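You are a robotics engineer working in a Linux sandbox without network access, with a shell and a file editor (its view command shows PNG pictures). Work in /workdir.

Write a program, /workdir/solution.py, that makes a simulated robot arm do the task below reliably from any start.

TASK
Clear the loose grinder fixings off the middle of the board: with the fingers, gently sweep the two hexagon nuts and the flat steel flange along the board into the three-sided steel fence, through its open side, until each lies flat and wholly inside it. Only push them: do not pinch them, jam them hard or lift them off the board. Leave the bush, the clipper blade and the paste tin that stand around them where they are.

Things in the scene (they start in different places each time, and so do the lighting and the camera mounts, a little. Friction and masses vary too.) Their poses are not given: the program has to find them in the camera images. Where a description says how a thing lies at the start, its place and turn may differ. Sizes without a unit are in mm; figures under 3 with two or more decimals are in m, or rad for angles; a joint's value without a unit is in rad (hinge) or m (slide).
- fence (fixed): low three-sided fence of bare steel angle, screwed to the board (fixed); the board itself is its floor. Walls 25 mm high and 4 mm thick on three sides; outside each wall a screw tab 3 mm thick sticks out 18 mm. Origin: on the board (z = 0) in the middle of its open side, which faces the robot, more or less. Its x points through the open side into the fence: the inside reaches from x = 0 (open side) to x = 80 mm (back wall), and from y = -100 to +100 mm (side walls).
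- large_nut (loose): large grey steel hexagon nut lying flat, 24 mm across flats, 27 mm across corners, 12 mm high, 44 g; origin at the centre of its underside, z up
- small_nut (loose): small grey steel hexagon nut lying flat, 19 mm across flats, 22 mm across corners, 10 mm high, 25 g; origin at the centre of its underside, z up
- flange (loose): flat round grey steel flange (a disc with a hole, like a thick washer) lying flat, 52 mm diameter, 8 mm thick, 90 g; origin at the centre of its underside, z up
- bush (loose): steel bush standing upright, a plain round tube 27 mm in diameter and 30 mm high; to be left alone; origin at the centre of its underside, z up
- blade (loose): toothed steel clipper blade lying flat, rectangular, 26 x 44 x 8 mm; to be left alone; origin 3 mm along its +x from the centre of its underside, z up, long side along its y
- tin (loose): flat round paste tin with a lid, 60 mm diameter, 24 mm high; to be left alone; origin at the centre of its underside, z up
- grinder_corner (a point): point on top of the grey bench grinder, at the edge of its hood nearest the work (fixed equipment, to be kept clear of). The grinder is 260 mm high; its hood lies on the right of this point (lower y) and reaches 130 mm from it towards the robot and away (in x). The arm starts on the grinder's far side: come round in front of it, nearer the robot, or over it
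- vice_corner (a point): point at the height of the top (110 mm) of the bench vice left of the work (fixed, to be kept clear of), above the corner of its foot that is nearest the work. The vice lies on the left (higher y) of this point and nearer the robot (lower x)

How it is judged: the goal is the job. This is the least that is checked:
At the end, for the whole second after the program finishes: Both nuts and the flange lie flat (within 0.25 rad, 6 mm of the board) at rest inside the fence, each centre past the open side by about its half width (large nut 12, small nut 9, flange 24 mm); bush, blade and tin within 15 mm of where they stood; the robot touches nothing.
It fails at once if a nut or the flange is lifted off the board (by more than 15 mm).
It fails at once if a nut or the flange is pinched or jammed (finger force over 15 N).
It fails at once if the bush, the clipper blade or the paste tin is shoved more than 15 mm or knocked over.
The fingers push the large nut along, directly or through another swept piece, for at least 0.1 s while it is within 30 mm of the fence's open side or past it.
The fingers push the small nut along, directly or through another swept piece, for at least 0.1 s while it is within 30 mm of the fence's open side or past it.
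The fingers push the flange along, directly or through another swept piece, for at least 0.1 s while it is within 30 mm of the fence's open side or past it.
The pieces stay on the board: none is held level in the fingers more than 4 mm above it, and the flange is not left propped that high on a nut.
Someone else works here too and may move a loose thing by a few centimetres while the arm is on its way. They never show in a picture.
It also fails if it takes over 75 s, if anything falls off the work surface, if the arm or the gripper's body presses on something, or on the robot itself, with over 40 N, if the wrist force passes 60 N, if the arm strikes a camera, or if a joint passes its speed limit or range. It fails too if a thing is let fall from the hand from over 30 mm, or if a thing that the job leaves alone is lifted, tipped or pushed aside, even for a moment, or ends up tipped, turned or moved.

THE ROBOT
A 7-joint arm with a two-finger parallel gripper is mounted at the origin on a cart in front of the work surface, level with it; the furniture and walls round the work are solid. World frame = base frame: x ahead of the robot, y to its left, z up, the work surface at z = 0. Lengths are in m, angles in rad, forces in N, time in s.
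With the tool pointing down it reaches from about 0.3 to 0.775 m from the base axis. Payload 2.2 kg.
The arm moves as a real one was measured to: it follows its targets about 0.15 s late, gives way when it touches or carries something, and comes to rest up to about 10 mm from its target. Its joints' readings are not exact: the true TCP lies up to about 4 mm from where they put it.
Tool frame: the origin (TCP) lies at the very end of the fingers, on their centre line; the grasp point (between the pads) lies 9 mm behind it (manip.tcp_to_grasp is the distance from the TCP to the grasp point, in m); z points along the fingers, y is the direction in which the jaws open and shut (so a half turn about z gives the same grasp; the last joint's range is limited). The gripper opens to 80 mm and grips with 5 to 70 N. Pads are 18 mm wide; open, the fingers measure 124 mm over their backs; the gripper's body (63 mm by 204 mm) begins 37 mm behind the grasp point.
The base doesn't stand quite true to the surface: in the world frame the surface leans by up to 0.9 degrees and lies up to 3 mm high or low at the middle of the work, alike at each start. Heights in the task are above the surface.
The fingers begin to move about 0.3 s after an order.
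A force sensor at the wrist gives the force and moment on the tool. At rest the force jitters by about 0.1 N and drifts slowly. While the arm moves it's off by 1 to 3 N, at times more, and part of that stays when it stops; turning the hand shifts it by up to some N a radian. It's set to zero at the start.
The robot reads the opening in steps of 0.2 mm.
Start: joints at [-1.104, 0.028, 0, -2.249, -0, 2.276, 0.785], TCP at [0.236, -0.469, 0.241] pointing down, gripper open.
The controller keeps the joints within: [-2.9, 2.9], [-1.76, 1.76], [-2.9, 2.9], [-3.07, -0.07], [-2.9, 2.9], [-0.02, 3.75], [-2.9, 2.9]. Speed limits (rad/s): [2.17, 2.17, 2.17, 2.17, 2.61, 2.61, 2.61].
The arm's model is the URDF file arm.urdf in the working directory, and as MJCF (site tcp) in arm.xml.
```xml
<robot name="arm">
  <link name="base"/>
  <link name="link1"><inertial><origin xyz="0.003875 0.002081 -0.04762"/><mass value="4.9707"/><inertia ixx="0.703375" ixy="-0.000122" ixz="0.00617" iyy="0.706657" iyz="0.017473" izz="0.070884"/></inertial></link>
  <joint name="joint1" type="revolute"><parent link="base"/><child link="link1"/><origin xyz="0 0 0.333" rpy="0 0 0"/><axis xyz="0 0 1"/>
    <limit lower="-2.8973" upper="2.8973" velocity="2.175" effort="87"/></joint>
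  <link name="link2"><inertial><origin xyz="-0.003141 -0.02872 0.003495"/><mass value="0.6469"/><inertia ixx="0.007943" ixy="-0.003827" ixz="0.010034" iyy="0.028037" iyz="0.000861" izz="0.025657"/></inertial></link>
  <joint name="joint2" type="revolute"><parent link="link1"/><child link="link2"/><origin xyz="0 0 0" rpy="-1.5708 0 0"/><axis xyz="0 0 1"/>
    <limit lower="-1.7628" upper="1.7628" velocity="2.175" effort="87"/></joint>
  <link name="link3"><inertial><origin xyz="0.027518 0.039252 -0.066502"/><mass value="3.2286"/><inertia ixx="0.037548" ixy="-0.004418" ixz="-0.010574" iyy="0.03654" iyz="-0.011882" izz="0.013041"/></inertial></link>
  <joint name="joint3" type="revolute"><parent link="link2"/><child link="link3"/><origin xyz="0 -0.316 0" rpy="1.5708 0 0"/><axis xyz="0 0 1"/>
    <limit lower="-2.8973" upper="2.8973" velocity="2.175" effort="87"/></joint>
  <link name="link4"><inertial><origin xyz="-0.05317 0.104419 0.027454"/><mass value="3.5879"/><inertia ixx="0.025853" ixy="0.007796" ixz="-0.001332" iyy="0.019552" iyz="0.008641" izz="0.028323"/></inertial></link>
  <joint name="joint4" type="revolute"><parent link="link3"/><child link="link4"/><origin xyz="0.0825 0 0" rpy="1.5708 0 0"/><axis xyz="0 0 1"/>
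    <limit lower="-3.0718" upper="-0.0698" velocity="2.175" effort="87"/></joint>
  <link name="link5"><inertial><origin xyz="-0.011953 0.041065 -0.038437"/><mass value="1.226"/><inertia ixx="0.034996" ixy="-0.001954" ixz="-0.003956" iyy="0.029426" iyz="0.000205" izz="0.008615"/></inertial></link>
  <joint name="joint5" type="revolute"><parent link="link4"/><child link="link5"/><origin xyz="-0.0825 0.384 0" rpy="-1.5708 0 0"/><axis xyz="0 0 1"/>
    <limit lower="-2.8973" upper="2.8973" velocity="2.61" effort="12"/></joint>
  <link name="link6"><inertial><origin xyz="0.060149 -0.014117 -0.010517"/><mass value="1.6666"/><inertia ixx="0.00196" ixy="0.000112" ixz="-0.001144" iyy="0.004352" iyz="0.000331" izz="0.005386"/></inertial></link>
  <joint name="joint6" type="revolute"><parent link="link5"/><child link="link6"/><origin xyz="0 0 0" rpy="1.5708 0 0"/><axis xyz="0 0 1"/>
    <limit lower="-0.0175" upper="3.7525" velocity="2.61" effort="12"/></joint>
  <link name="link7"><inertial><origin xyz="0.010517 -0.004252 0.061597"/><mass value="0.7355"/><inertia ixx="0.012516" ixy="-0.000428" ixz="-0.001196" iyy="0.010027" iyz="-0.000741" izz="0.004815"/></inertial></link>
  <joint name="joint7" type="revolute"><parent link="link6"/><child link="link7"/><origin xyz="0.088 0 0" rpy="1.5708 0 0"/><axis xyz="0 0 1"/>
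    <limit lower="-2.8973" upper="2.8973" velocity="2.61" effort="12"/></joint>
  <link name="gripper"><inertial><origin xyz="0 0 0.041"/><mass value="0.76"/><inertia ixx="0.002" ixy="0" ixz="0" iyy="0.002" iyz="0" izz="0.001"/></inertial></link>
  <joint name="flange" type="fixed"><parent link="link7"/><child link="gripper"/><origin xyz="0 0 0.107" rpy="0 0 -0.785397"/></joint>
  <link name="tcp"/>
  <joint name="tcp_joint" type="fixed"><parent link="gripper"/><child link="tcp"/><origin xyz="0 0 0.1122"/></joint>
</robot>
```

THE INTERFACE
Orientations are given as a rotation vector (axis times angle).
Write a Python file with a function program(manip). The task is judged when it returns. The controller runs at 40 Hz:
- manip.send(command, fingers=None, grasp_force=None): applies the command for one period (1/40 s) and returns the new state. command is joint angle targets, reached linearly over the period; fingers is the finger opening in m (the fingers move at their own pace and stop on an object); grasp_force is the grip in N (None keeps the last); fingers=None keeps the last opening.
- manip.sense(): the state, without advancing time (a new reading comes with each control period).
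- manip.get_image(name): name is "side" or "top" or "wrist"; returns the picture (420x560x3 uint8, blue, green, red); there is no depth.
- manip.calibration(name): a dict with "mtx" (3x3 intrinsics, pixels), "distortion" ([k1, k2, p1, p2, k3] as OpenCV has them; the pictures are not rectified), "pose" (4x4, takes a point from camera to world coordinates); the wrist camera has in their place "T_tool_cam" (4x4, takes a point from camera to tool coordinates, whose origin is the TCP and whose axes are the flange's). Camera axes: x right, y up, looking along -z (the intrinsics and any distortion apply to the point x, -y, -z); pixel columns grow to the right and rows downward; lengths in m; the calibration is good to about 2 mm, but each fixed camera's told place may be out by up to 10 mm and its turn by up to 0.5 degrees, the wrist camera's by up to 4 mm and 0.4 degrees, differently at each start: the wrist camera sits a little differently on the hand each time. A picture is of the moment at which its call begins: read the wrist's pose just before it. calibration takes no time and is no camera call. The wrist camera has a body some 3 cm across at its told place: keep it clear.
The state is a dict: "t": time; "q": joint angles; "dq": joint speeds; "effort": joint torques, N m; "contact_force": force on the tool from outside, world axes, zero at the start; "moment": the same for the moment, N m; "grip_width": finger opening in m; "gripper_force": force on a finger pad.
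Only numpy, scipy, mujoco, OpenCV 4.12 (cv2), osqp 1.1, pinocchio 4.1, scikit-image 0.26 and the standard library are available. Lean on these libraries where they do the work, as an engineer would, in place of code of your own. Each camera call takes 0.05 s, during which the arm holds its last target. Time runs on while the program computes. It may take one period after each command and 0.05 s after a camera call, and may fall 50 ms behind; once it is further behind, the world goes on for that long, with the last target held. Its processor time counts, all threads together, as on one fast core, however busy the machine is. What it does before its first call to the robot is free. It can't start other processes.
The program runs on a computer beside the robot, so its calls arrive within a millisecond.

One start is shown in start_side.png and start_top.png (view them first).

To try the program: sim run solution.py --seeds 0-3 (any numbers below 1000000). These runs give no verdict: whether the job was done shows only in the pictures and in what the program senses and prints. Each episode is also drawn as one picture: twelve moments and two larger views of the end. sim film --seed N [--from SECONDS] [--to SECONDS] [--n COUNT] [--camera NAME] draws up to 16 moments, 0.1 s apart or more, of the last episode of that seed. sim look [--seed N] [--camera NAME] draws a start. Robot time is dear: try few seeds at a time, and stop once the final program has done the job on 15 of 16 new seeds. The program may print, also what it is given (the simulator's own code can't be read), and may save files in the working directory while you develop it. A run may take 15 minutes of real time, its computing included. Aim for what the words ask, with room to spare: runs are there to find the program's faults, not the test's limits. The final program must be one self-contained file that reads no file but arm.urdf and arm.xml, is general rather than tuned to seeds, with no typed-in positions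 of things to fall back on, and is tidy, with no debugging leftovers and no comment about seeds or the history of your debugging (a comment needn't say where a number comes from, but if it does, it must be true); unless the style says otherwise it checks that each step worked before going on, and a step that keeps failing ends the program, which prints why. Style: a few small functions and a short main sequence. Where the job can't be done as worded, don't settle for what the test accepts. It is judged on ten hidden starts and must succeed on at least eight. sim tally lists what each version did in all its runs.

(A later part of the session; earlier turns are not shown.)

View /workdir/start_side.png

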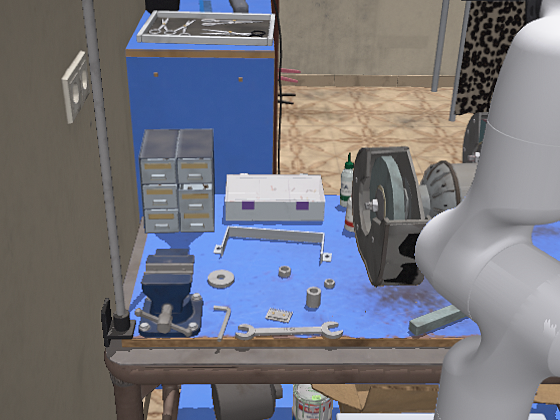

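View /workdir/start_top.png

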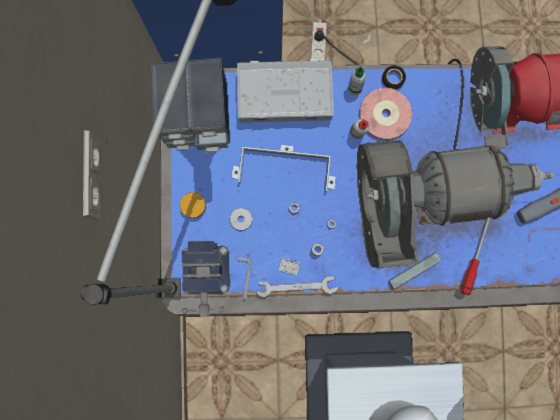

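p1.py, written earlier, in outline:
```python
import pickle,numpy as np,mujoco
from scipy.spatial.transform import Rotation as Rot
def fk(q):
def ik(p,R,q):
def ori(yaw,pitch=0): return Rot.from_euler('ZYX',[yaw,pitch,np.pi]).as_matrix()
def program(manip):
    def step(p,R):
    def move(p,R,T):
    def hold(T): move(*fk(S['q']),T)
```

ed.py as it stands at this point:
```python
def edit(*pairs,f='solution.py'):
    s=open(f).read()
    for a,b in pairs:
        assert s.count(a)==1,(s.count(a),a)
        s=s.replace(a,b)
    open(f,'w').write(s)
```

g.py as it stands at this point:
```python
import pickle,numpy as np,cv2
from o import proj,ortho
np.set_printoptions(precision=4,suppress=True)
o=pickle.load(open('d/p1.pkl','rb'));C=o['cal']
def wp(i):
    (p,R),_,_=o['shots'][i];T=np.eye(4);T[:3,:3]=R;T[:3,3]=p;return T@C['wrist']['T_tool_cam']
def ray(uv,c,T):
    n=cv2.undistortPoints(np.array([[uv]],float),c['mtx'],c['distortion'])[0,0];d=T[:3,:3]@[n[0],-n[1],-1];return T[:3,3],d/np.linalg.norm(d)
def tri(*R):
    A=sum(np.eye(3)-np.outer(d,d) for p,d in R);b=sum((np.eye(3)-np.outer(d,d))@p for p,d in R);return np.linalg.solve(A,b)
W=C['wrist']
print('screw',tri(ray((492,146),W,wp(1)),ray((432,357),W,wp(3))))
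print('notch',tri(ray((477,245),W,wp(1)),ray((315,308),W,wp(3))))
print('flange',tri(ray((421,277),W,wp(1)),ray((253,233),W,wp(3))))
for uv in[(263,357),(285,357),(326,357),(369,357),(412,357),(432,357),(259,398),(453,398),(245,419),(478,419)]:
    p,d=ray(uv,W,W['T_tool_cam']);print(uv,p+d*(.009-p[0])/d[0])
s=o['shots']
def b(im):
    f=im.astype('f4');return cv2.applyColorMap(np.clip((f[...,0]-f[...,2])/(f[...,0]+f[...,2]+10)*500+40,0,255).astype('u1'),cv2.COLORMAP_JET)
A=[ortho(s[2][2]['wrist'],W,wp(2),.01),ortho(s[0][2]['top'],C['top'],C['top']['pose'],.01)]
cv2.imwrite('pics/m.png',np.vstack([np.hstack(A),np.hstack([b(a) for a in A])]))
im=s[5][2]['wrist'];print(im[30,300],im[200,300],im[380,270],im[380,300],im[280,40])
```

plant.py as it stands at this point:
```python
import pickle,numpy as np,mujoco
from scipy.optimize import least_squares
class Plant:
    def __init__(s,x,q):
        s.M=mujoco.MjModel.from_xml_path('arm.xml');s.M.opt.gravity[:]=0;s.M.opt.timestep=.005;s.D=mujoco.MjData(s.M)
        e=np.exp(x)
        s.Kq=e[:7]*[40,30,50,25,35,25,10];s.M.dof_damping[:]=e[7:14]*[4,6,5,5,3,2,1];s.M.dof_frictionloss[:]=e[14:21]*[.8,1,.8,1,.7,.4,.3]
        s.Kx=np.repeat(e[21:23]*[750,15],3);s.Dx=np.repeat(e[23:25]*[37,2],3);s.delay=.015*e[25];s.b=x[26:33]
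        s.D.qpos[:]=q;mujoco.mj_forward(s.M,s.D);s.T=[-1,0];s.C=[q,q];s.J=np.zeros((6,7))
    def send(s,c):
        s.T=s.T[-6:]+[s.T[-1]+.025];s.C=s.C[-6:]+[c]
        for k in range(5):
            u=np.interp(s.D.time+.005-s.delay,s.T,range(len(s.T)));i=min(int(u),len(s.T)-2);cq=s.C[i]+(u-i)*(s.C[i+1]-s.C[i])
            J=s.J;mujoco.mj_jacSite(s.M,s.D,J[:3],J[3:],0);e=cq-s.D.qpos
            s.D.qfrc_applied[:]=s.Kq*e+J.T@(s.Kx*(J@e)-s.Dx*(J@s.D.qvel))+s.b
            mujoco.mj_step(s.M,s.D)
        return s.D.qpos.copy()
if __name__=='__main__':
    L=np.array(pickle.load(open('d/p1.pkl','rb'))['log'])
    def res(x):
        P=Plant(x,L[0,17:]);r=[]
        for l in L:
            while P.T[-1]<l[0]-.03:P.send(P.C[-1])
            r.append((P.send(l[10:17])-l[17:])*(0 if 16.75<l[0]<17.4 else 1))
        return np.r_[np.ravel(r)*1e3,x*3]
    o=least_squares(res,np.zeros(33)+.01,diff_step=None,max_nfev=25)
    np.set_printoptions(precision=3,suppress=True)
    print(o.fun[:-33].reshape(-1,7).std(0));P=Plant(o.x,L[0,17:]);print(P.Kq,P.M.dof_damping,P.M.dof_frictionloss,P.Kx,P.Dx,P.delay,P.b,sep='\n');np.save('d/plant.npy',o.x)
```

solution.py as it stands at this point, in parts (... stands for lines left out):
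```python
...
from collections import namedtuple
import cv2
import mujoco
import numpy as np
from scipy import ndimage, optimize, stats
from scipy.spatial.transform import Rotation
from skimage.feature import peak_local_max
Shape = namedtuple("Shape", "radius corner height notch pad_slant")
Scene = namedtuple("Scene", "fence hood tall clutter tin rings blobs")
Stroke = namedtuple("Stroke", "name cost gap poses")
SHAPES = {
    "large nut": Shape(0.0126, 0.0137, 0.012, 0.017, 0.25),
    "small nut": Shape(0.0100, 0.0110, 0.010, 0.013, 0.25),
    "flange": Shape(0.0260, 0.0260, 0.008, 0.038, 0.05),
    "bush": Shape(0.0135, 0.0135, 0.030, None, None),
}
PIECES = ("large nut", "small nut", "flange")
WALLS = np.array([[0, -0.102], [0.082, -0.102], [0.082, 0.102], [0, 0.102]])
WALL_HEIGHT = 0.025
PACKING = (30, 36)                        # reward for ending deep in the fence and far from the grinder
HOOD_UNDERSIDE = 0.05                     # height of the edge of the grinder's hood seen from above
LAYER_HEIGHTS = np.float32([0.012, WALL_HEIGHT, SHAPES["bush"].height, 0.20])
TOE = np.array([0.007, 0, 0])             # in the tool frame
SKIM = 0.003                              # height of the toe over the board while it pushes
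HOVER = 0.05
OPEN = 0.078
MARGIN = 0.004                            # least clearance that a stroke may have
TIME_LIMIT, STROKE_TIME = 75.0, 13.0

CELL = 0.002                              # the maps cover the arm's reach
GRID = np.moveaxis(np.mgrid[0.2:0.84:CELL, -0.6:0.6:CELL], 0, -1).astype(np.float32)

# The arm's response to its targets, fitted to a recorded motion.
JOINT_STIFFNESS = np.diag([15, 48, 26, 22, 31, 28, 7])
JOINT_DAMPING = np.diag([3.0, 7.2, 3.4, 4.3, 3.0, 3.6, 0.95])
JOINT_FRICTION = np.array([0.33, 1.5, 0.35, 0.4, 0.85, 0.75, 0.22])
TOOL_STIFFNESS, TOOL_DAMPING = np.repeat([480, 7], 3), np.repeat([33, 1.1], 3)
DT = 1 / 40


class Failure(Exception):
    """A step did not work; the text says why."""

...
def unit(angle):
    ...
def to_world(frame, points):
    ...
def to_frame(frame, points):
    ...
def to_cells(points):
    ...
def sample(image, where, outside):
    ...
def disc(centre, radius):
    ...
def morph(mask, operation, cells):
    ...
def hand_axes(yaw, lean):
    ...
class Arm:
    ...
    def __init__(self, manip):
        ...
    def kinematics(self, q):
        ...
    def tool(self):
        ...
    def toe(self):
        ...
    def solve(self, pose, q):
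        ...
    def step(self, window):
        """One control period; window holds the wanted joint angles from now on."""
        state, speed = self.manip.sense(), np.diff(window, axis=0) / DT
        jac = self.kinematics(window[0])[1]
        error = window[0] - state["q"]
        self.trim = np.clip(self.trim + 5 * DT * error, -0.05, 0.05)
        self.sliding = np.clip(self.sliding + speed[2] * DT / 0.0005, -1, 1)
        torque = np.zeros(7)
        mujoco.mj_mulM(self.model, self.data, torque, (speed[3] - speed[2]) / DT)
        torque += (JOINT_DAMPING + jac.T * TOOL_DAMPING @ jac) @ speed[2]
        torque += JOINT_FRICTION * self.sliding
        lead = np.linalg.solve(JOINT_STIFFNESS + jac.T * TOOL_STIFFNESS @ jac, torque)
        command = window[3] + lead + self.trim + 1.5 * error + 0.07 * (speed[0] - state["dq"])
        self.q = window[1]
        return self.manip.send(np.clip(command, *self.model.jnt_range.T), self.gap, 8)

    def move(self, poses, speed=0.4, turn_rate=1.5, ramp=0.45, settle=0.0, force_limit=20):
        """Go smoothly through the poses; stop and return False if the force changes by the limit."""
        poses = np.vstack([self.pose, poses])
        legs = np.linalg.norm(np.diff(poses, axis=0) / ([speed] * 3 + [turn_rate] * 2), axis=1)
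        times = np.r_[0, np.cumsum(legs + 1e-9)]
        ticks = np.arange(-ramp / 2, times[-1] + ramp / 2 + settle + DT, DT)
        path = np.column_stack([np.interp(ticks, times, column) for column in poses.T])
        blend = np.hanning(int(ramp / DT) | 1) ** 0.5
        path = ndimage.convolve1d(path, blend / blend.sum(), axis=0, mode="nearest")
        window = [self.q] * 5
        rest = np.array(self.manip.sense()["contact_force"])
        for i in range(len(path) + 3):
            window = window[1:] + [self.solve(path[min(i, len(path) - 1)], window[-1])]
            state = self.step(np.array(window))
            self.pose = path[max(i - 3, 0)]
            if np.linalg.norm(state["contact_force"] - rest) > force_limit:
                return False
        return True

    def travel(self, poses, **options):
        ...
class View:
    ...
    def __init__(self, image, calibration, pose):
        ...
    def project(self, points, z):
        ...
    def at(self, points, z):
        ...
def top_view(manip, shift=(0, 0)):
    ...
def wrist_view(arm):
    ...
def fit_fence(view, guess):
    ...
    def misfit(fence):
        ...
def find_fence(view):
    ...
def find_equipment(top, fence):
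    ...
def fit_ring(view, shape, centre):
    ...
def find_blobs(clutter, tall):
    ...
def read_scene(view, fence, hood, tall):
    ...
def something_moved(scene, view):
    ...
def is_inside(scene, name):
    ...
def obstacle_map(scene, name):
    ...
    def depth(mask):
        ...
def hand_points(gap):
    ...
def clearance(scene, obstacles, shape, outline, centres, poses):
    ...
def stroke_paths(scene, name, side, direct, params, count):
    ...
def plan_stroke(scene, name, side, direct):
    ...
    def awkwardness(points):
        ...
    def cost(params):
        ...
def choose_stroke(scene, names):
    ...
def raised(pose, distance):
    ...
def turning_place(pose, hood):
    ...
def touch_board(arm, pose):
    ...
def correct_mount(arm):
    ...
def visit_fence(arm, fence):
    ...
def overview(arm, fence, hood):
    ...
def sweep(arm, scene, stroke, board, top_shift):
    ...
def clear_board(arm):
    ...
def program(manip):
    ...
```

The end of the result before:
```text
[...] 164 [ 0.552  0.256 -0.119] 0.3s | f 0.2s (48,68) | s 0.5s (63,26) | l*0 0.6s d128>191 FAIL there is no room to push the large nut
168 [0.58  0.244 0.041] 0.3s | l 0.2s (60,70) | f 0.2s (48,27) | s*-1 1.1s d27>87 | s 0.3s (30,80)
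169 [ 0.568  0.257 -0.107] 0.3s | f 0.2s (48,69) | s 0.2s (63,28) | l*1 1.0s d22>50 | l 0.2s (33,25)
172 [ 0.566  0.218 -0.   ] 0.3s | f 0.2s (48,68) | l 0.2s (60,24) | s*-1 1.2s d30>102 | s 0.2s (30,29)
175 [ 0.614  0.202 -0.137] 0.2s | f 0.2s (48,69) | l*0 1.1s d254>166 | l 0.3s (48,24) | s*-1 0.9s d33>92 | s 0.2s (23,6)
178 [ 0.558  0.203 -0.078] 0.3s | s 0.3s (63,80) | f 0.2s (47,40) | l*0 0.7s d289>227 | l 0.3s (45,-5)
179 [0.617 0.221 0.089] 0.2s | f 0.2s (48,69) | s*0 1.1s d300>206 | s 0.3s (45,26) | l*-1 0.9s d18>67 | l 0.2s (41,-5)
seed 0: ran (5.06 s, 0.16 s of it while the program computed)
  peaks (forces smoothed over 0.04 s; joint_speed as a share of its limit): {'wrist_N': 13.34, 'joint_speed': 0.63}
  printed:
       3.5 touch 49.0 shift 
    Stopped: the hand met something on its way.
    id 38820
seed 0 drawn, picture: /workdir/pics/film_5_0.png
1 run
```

```bash
cd /workdir; cat > lg.py <<'E'
import sys,pickle,numpy as np,cv2
from p1 import fk
L=np.array(pickle.load(open(f'd/run_{sys.argv[1]}.pkl','rb'))['log'])
if len(sys.argv)>2:L=L[(L[:,0]>float(sys.argv[2]))&(L[:,0]<float(sys.argv[3]))]
toe=lambda q:(lambda p,R:p+R[:,0]*.007)(*fk(q))
A=np.array([toe(q) for q in L[:,1:8]])*1e3;B=np.array([toe(q) for q in L[:,8:15]])*1e3;t=L[:,0]
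def plot(Y,lo,hi,st,name):
    im=np.full((300,1800,3),255,'u1');X=lambda u:(u-t[0])/(t[-1]-t[0])*1760+35;V=lambda y:295-(np.clip(y,lo,hi)-lo)/(hi-lo)*290
    for y in np.arange(lo,hi,st):cv2.line(im,(30,int(V(y))),(1800,int(V(y))),(215,)*3);cv2.putText(im,'%g'%y,(0,int(V(y))),0,.4,0)
    for u in range(int(t[0])+1,int(t[-1])+1):cv2.line(im,(int(X(u)),0),(int(X(u)),300),(215,)*3);cv2.putText(im,str(u),(int(X(u)),298),0,.4,0)
    for y,c in zip(Y.T,[(0,0,255),(0,160,0),(255,0,0),(0,0,0)]):cv2.polylines(im,[np.int32(np.c_[X(t),V(y)])],False,c)
    cv2.putText(im,name,(60,20),0,.6,0);return im
cv2.imwrite('pics/m.png',np.vstack([plot(B-A,-8,8,2,'err xyz'),plot(np.c_[A[:,2],B[:,2]],-4,20,2,'z ref, z'),plot(L[:,15:19],-10,14,2,'force')]))
E
python lg.py 38820
```

View /workdir/pics/m.png

View /workdir/pics/film_5_0.png

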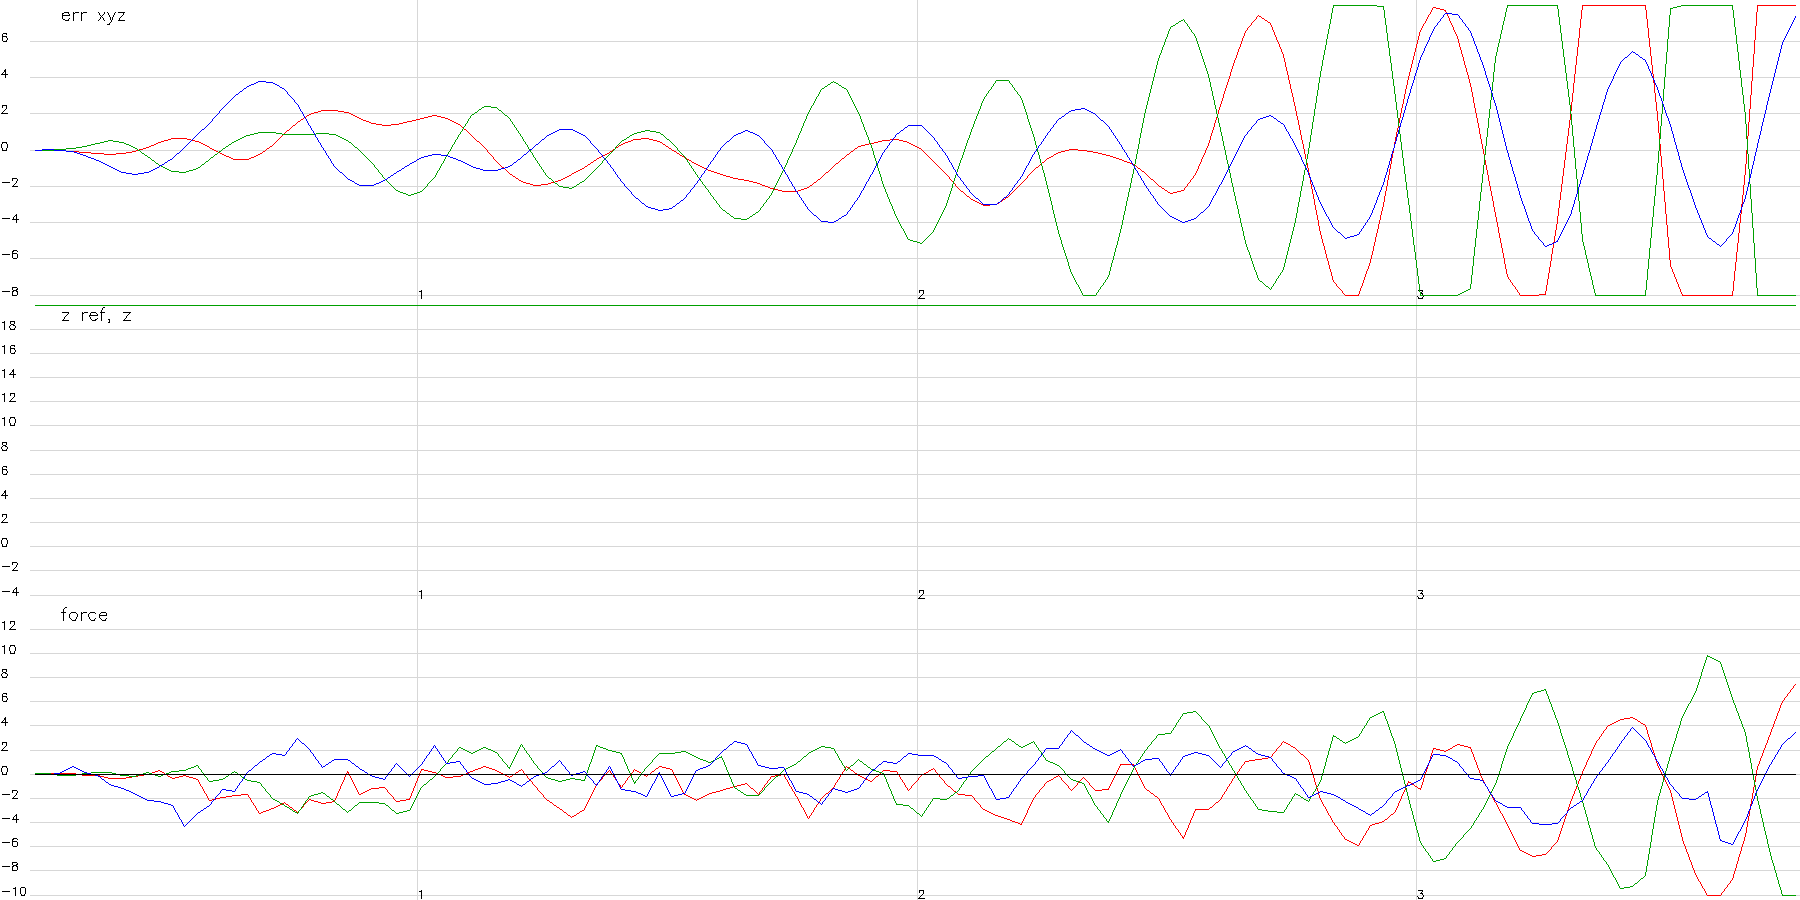

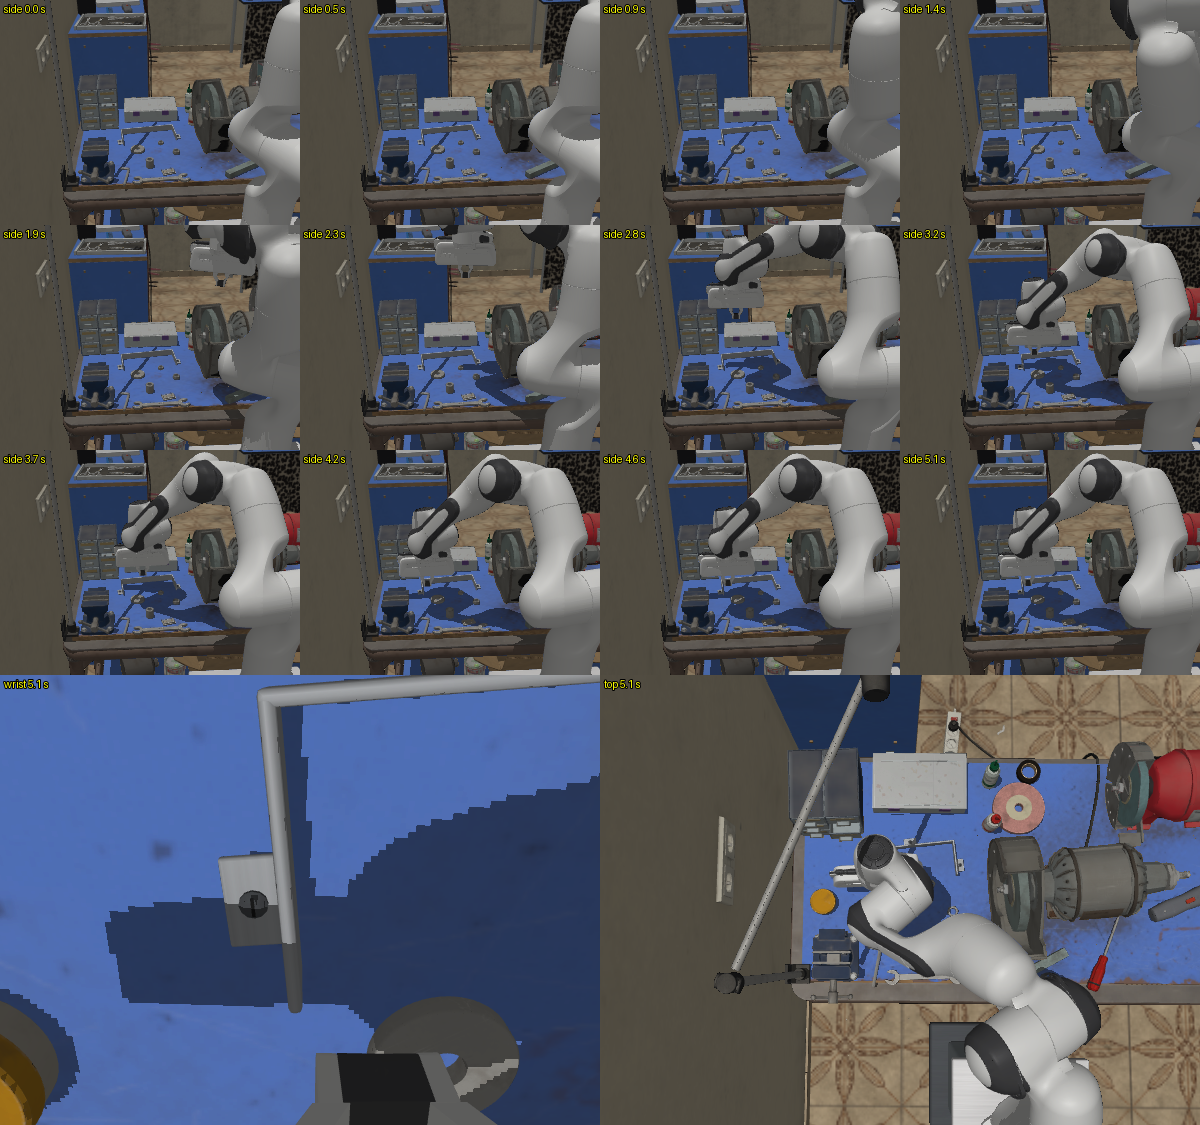

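```bash
cd /workdir; sed -n '1,/def hold/p' p1.py > p2.py; cat >> p2.py <<'E'
    move([.25,-.35,.40],ori(-.9),.9);move([.4,0,.42],ori(0),1.1);move([.52,.25,.36],ori(0),.9);move([.52,.26,.18],ori(0),.8)
    from scipy.ndimage import gaussian_filter1d as g
    r=np.random.default_rng(0);n=g(r.normal(0,1,(200,7)),1.5,axis=0)*.06*np.linspace(1,.3,200)[:,None];L=[]
    for d in np.r_[np.zeros((16,7)),n]:
        s=manip.send(S['q']+d);L.append(np.r_[s['t'],S['q']+d,s['q'],s['dq']])
    np.save('/workdir/d/id.npy',L)
E
sim run p2.py --seeds 0; cat > fit2.py <<'E'
from plant import *
np.set_printoptions(precision=3,suppress=True)
I=np.load('d/id.npy')[15:];v=np.diff(I[:,8:15],axis=0)*40
print('dq vs fd',np.linalg.lstsq(np.stack([v[5-k:len(v)-k].ravel() for k in range(5)],1),I[5:-1,15:].ravel(),rcond=None)[:2])
L=np.array(pickle.load(open('d/p1.pkl','rb'))['log']);L=L[L[:,0]>10.8]
def res(x):
    P=Plant(x,L[0,17:]);P.C=[L[0,10:17]]*2;r=[]
    for l in L:
        while P.T[-1]<l[0]-10.8-.03:P.send(P.C[-1])
        r.append((P.send(l[10:17])-l[17:])*(0 if 16.75<l[0]<17.4 else .3))
    P=Plant(x,I[0,8:15]);P.C=[I[0,1:8]]*2
    r+=list(np.diff([P.send(l[1:8])-l[8:15] for l in I[1:]],axis=0)*6)
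    return np.r_[np.ravel(r)*1e3,x*2]
o=least_squares(res,np.load('d/plant.npy'),max_nfev=15)
print(o.fun[:-33].reshape(-1,7)[-199:].std(0)/6,v.std(0)*25,o.fun[:-33].reshape(-1,7)[:-199].std(0)/.3);P=Plant(o.x,L[0,17:]);print(P.Kq,P.M.dof_damping,P.M.dof_frictionloss,P.Kx,P.Dx,P.delay,P.b,sep='\n');np.save('d/plant2.npy',o.x)
E
OMP_NUM_THREADS=1 python fit2.py
```

```text
seed 0: ran (10.4 s)
  peaks (forces smoothed over 0.04 s; joint_speed as a share of its limit): {'wrist_N': 9.31, 'joint_speed': 0.49}
seed 0 drawn, picture: /workdir/pics/film_6_0.png
1 run
dq vs fd (array([ 0.333,  0.985, -0.397,  0.16 , -0.054]), array([0.101]))
[0.279 0.198 0.359 0.431 0.514 0.366 0.267] [2.22  1.689 3.741 2.937 1.422 1.592 1.785] [3.756 1.289 2.679 2.567 5.112 2.814 4.438]
[ 51.878  70.302  59.22   36.974 169.473  46.401   9.938]
[ 8.794  9.336  7.594  6.996 15.575  3.308  1.019]
[0.875 2.082 0.884 0.98  3.998 1.514 0.405]
[618.794 618.794 618.794  14.936  14.936  14.936]
[27.832 27.832 27.832  2.038  2.038  2.038]
0.07393766308483804
[-0.571  0.534 -0.518 -0.867 -1.149 -0.358 -0.05 ]
```

```bash
cd /workdir; python - <<'E'
from ed import edit
edit(("[15, 48, 26, 22, 31, 28, 7]","[52, 70, 59, 37, 170, 46, 10]"),("[3.0, 7.2, 3.4, 4.3, 3.0, 3.6, 0.95]","[8.8, 9.3, 7.6, 7.0, 15.6, 3.3, 1.0]"),
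("[0.33, 1.5, 0.35, 0.4, 0.85, 0.75, 0.22]","[0.8, 1.9, 0.8, 0.9, 3.2, 1.35, 0.36]"),("[480, 7], 3), np.repeat([33, 1.1]","[620, 15], 3), np.repeat([28, 2]"),("fitted to a recorded motion","fitted to recorded motions"))
E
cat > tune3.py <<'E'
import numpy as np
from plant import Plant
from multiprocessing import Pool
np.set_printoptions(precision=1,suppress=True,linewidth=200)
src=open('solution.py').read()
def test(g):
    kp,ki,kd,w,eps,fr=g;S={}
    s=src.replace("+ 5 * DT",f"+ {ki} * DT").replace("1.5 * error + 0.07",f"{kp} * error + {kd}").replace("0.0005",str(eps)).replace("JOINT_FRICTION * self",f"{fr}*JOINT_FRICTION * self")
    if w:s=s.replace("speed[3]","speed[4]").replace("speed[2]","speed[3]").replace("window[3]","window[4]").replace("[self.q] * 5","[self.q] * 6").replace("len(path) + 3","len(path) + 4").replace("i - 3","i - 4")
    exec(s,S);o=str(g);x2=np.load('d/plant2.npy')
    for x in(x2,x2+np.random.default_rng(1).normal(0,.1,33),np.load('d/plant.npy')):
        class M:
            P=Plant(x,np.array([.4,0,0,-2,0,2.,1.2]))
            def sense(m):return dict(q=m.P.D.qpos.copy(),dq=m.P.D.qvel.copy(),contact_force=np.zeros(3))
            def send(m,c,*a):m.P.send(c);E.append(np.r_[A.pose[2],(A.tool()-A.kinematics(A.q)[0])[:3,3]]);return m.sense()
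            def calibration(m,n):return {'T_tool_cam':np.eye(4)}
        E=[];A=S['Arm'](M());F=[]
        for W in([[.47,.25,0,.2,0],[.61,.28,0,-.1,0]],[[.5,.09,0,1.5,.5],[.43,.1,0,1.3,.5]],[[.47,.12,0,1.5,.4],[.5,.19,0,1,.3],[.61,.25,0,.2,0]],[[.53,.38,0,-1.2,0],[.55,.3,0,-.7,0],[.62,.26,0,-.3,0]]):
            W=np.array(W);r=S['raised'];A.move([r(W[0],.05)],settle=.1);A.move([r(W[0],.014)],speed=.12,ramp=.3,settle=.1);n=len(E);A.move([r(W[0],-.003)],speed=.014,ramp=.15);A.move(W[:1],ramp=.2,settle=.05);A.move(W,.06,.8,.3);F+=E[n:];A.move([r(W[-1],.2)])
        F=np.array(F)[:,1:]*1e3;o+=f' | {F.std(0)} {abs(F).max(0)}'
    return o
with Pool(4) as p:
    for o in p.imap(test,[(1.5,5,.07,0,5e-4,1)]+[(kp,ki,kd,w,eps,fr) for kp,ki,kd in[(.3,2,.03),(.5,3,.05),(.7,3,.08),(.5,4,.08)] for w in(0,1) for eps,fr in((5e-4,1),(2e-3,1),(5e-4,.8))]):print(o)
E
OMP_NUM_THREADS=1 OPENBLAS_NUM_THREADS=1 python tune3.py
```

```text
(1.5, 5, 0.07, 0, 0.0005, 1) | [ 6.1 12.   2.1] [26.  51.1  6.4] | [0.6 0.5 0.8] [1.8 2.  2.5] | [0.4 0.3 0.6] [1.3 1.2 2.1]
(0.3, 2, 0.03, 0, 0.0005, 1) | [0.5 0.3 0.5] [1.7 1.3 1.9] | [0.4 0.3 0.4] [1.5 1.3 1.8] | [0.3 0.3 0.6] [1.2 1.3 2.3]
(0.3, 2, 0.03, 0, 0.002, 1) | [0.6 0.4 0.6] [2.4 1.4 2.4] | [0.6 0.4 0.5] [2.  1.2 2.4] | [0.4 0.3 0.7] [1.6 1.3 2.7]
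(0.3, 2, 0.03, 0, 0.0005, 0.8) | [0.6 0.4 0.7] [2.4 1.9 2.5] | [0.5 0.4 0.7] [2.  1.8 2.7] | [0.4 0.3 0.9] [1.3 1.5 3. ]
(0.3, 2, 0.03, 1, 0.0005, 1) | [0.3 0.2 0.3] [1.1 0.8 1.5] | [0.3 0.2 0.3] [1.  0.7 1.5] | [0.4 0.4 0.5] [1.6 1.3 2.1]
(0.3, 2, 0.03, 1, 0.002, 1) | [0.5 0.3 0.5] [1.6 1.2 2.2] | [0.4 0.3 0.4] [1.3 1.2 2.2] | [0.4 0.4 0.6] [1.5 1.4 2.5]
(0.3, 2, 0.03, 1, 0.0005, 0.8) | [0.3 0.2 0.6] [0.9 0.8 2.5] | [0.3 0.2 0.6] [1.1 0.8 2.6] | [0.3 0.3 0.8] [1.2 1.  2.8]
(0.5, 3, 0.05, 0, 0.0005, 1) | [0.5 0.3 0.5] [1.5 1.2 1.9] | [0.4 0.3 0.3] [1.4 1.2 1.7] | [0.3 0.3 0.6] [1.  1.2 2.1]
(0.5, 3, 0.05, 0, 0.002, 1) | [0.6 0.4 0.6] [2.  1.3 2.4] | [0.5 0.3 0.5] [1.6 1.1 2.3] | [0.4 0.3 0.6] [1.4 1.3 2.5]
(0.5, 3, 0.05, 0, 0.0005, 0.8) | [0.5 0.3 0.7] [1.9 1.6 2.4] | [0.5 0.3 0.6] [1.5 1.5 2.6] | [0.3 0.3 0.8] [1.1 1.2 2.9]
(0.5, 3, 0.05, 1, 0.0005, 1) | [0.3 0.2 0.3] [1.2 0.9 1.5] | [0.3 0.2 0.3] [1.  0.8 1.5] | [0.3 0.3 0.5] [1.2 1.2 2. ]
(0.5, 3, 0.05, 1, 0.002, 1) | [0.5 0.3 0.5] [2.2 1.1 2.2] | [0.4 0.3 0.4] [1.9 1.1 2.2] | [0.4 0.3 0.5] [1.8 1.3 2.4]
(0.5, 3, 0.05, 1, 0.0005, 0.8) | [0.3 0.2 0.6] [1.  0.6 2.4] | [0.3 0.2 0.6] [1.  0.6 2.6] | [0.3 0.3 0.7] [1.  1.  2.8]
(0.7, 3, 0.08, 0, 0.0005, 1) | [0.5 0.3 0.4] [1.6 1.4 1.8] | [0.4 0.3 0.3] [1.3 1.3 1.7] | [0.2 0.2 0.5] [0.8 1.  1.9]
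(0.7, 3, 0.08, 0, 0.002, 1) | [0.7 0.4 0.6] [1.8 1.2 2.3] | [0.6 0.3 0.4] [1.5 1.1 2.3] | [0.3 0.3 0.5] [1.1 0.9 2.3]
(0.7, 3, 0.08, 0, 0.0005, 0.8) | [0.5 0.3 0.6] [1.7 1.6 2.3] | [0.5 0.3 0.5] [1.4 1.4 2.3] | [0.3 0.2 0.7] [0.8 1.  2.6]
(0.7, 3, 0.08, 1, 0.0005, 1) | [0.4 0.2 0.3] [1.2 1.  1.4] | [0.3 0.2 0.3] [1.1 1.  1.4] | [0.3 0.3 0.4] [1.1 0.9 1.8]
(0.7, 3, 0.08, 1, 0.002, 1) | [0.5 0.3 0.5] [2.2 1.1 2.1] | [0.5 0.3 0.4] [1.8 1.1 2.1] | [0.4 0.3 0.5] [1.4 1.  2.2]
(0.7, 3, 0.08, 1, 0.0005, 0.8) | [0.4 0.2 0.5] [1.1 0.9 2.3] | [0.4 0.2 0.5] [1.1 0.6 2.4] | [0.3 0.2 0.7] [0.9 0.9 2.7]
(0.5, 4, 0.08, 0, 0.0005, 1) | [0.5 0.3 0.4] [1.6 1.3 1.9] | [0.4 0.3 0.3] [1.4 1.2 1.7] | [0.2 0.2 0.5] [0.7 1.1 2. ]
(0.5, 4, 0.08, 0, 0.002, 1) | [0.7 0.4 0.6] [2.  1.3 2.4] | [0.6 0.3 0.5] [1.7 1.2 2.3] | [0.4 0.3 0.5] [1.4 1.5 2.4]
(0.5, 4, 0.08, 0, 0.0005, 0.8) | [0.5 0.3 0.6] [1.7 1.5 2.3] | [0.4 0.3 0.6] [1.5 1.3 2.4] | [0.3 0.3 0.7] [0.8 0.9 2.7]
(0.5, 4, 0.08, 1, 0.0005, 1) | [0.3 0.2 0.3] [1.4 1.  1.4] | [0.3 0.2 0.3] [1.2 1.  1.4] | [0.3 0.3 0.4] [1.  1.  1.9]
(0.5, 4, 0.08, 1, 0.002, 1) | [0.5 0.3 0.4] [2.7 1.2 2.2] | [0.5 0.3 0.4] [2.4 1.  2.1] | [0.4 0.3 0.5] [2.2 1.3 2.3]
(0.5, 4, 0.08, 1, 0.0005, 0.8) | [0.3 0.2 0.5] [1.  0.6 2.3] | [0.3 0.2 0.5] [1.  0.7 2.5] | [0.2 0.2 0.7] [0.8 0.9 2.8]
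```

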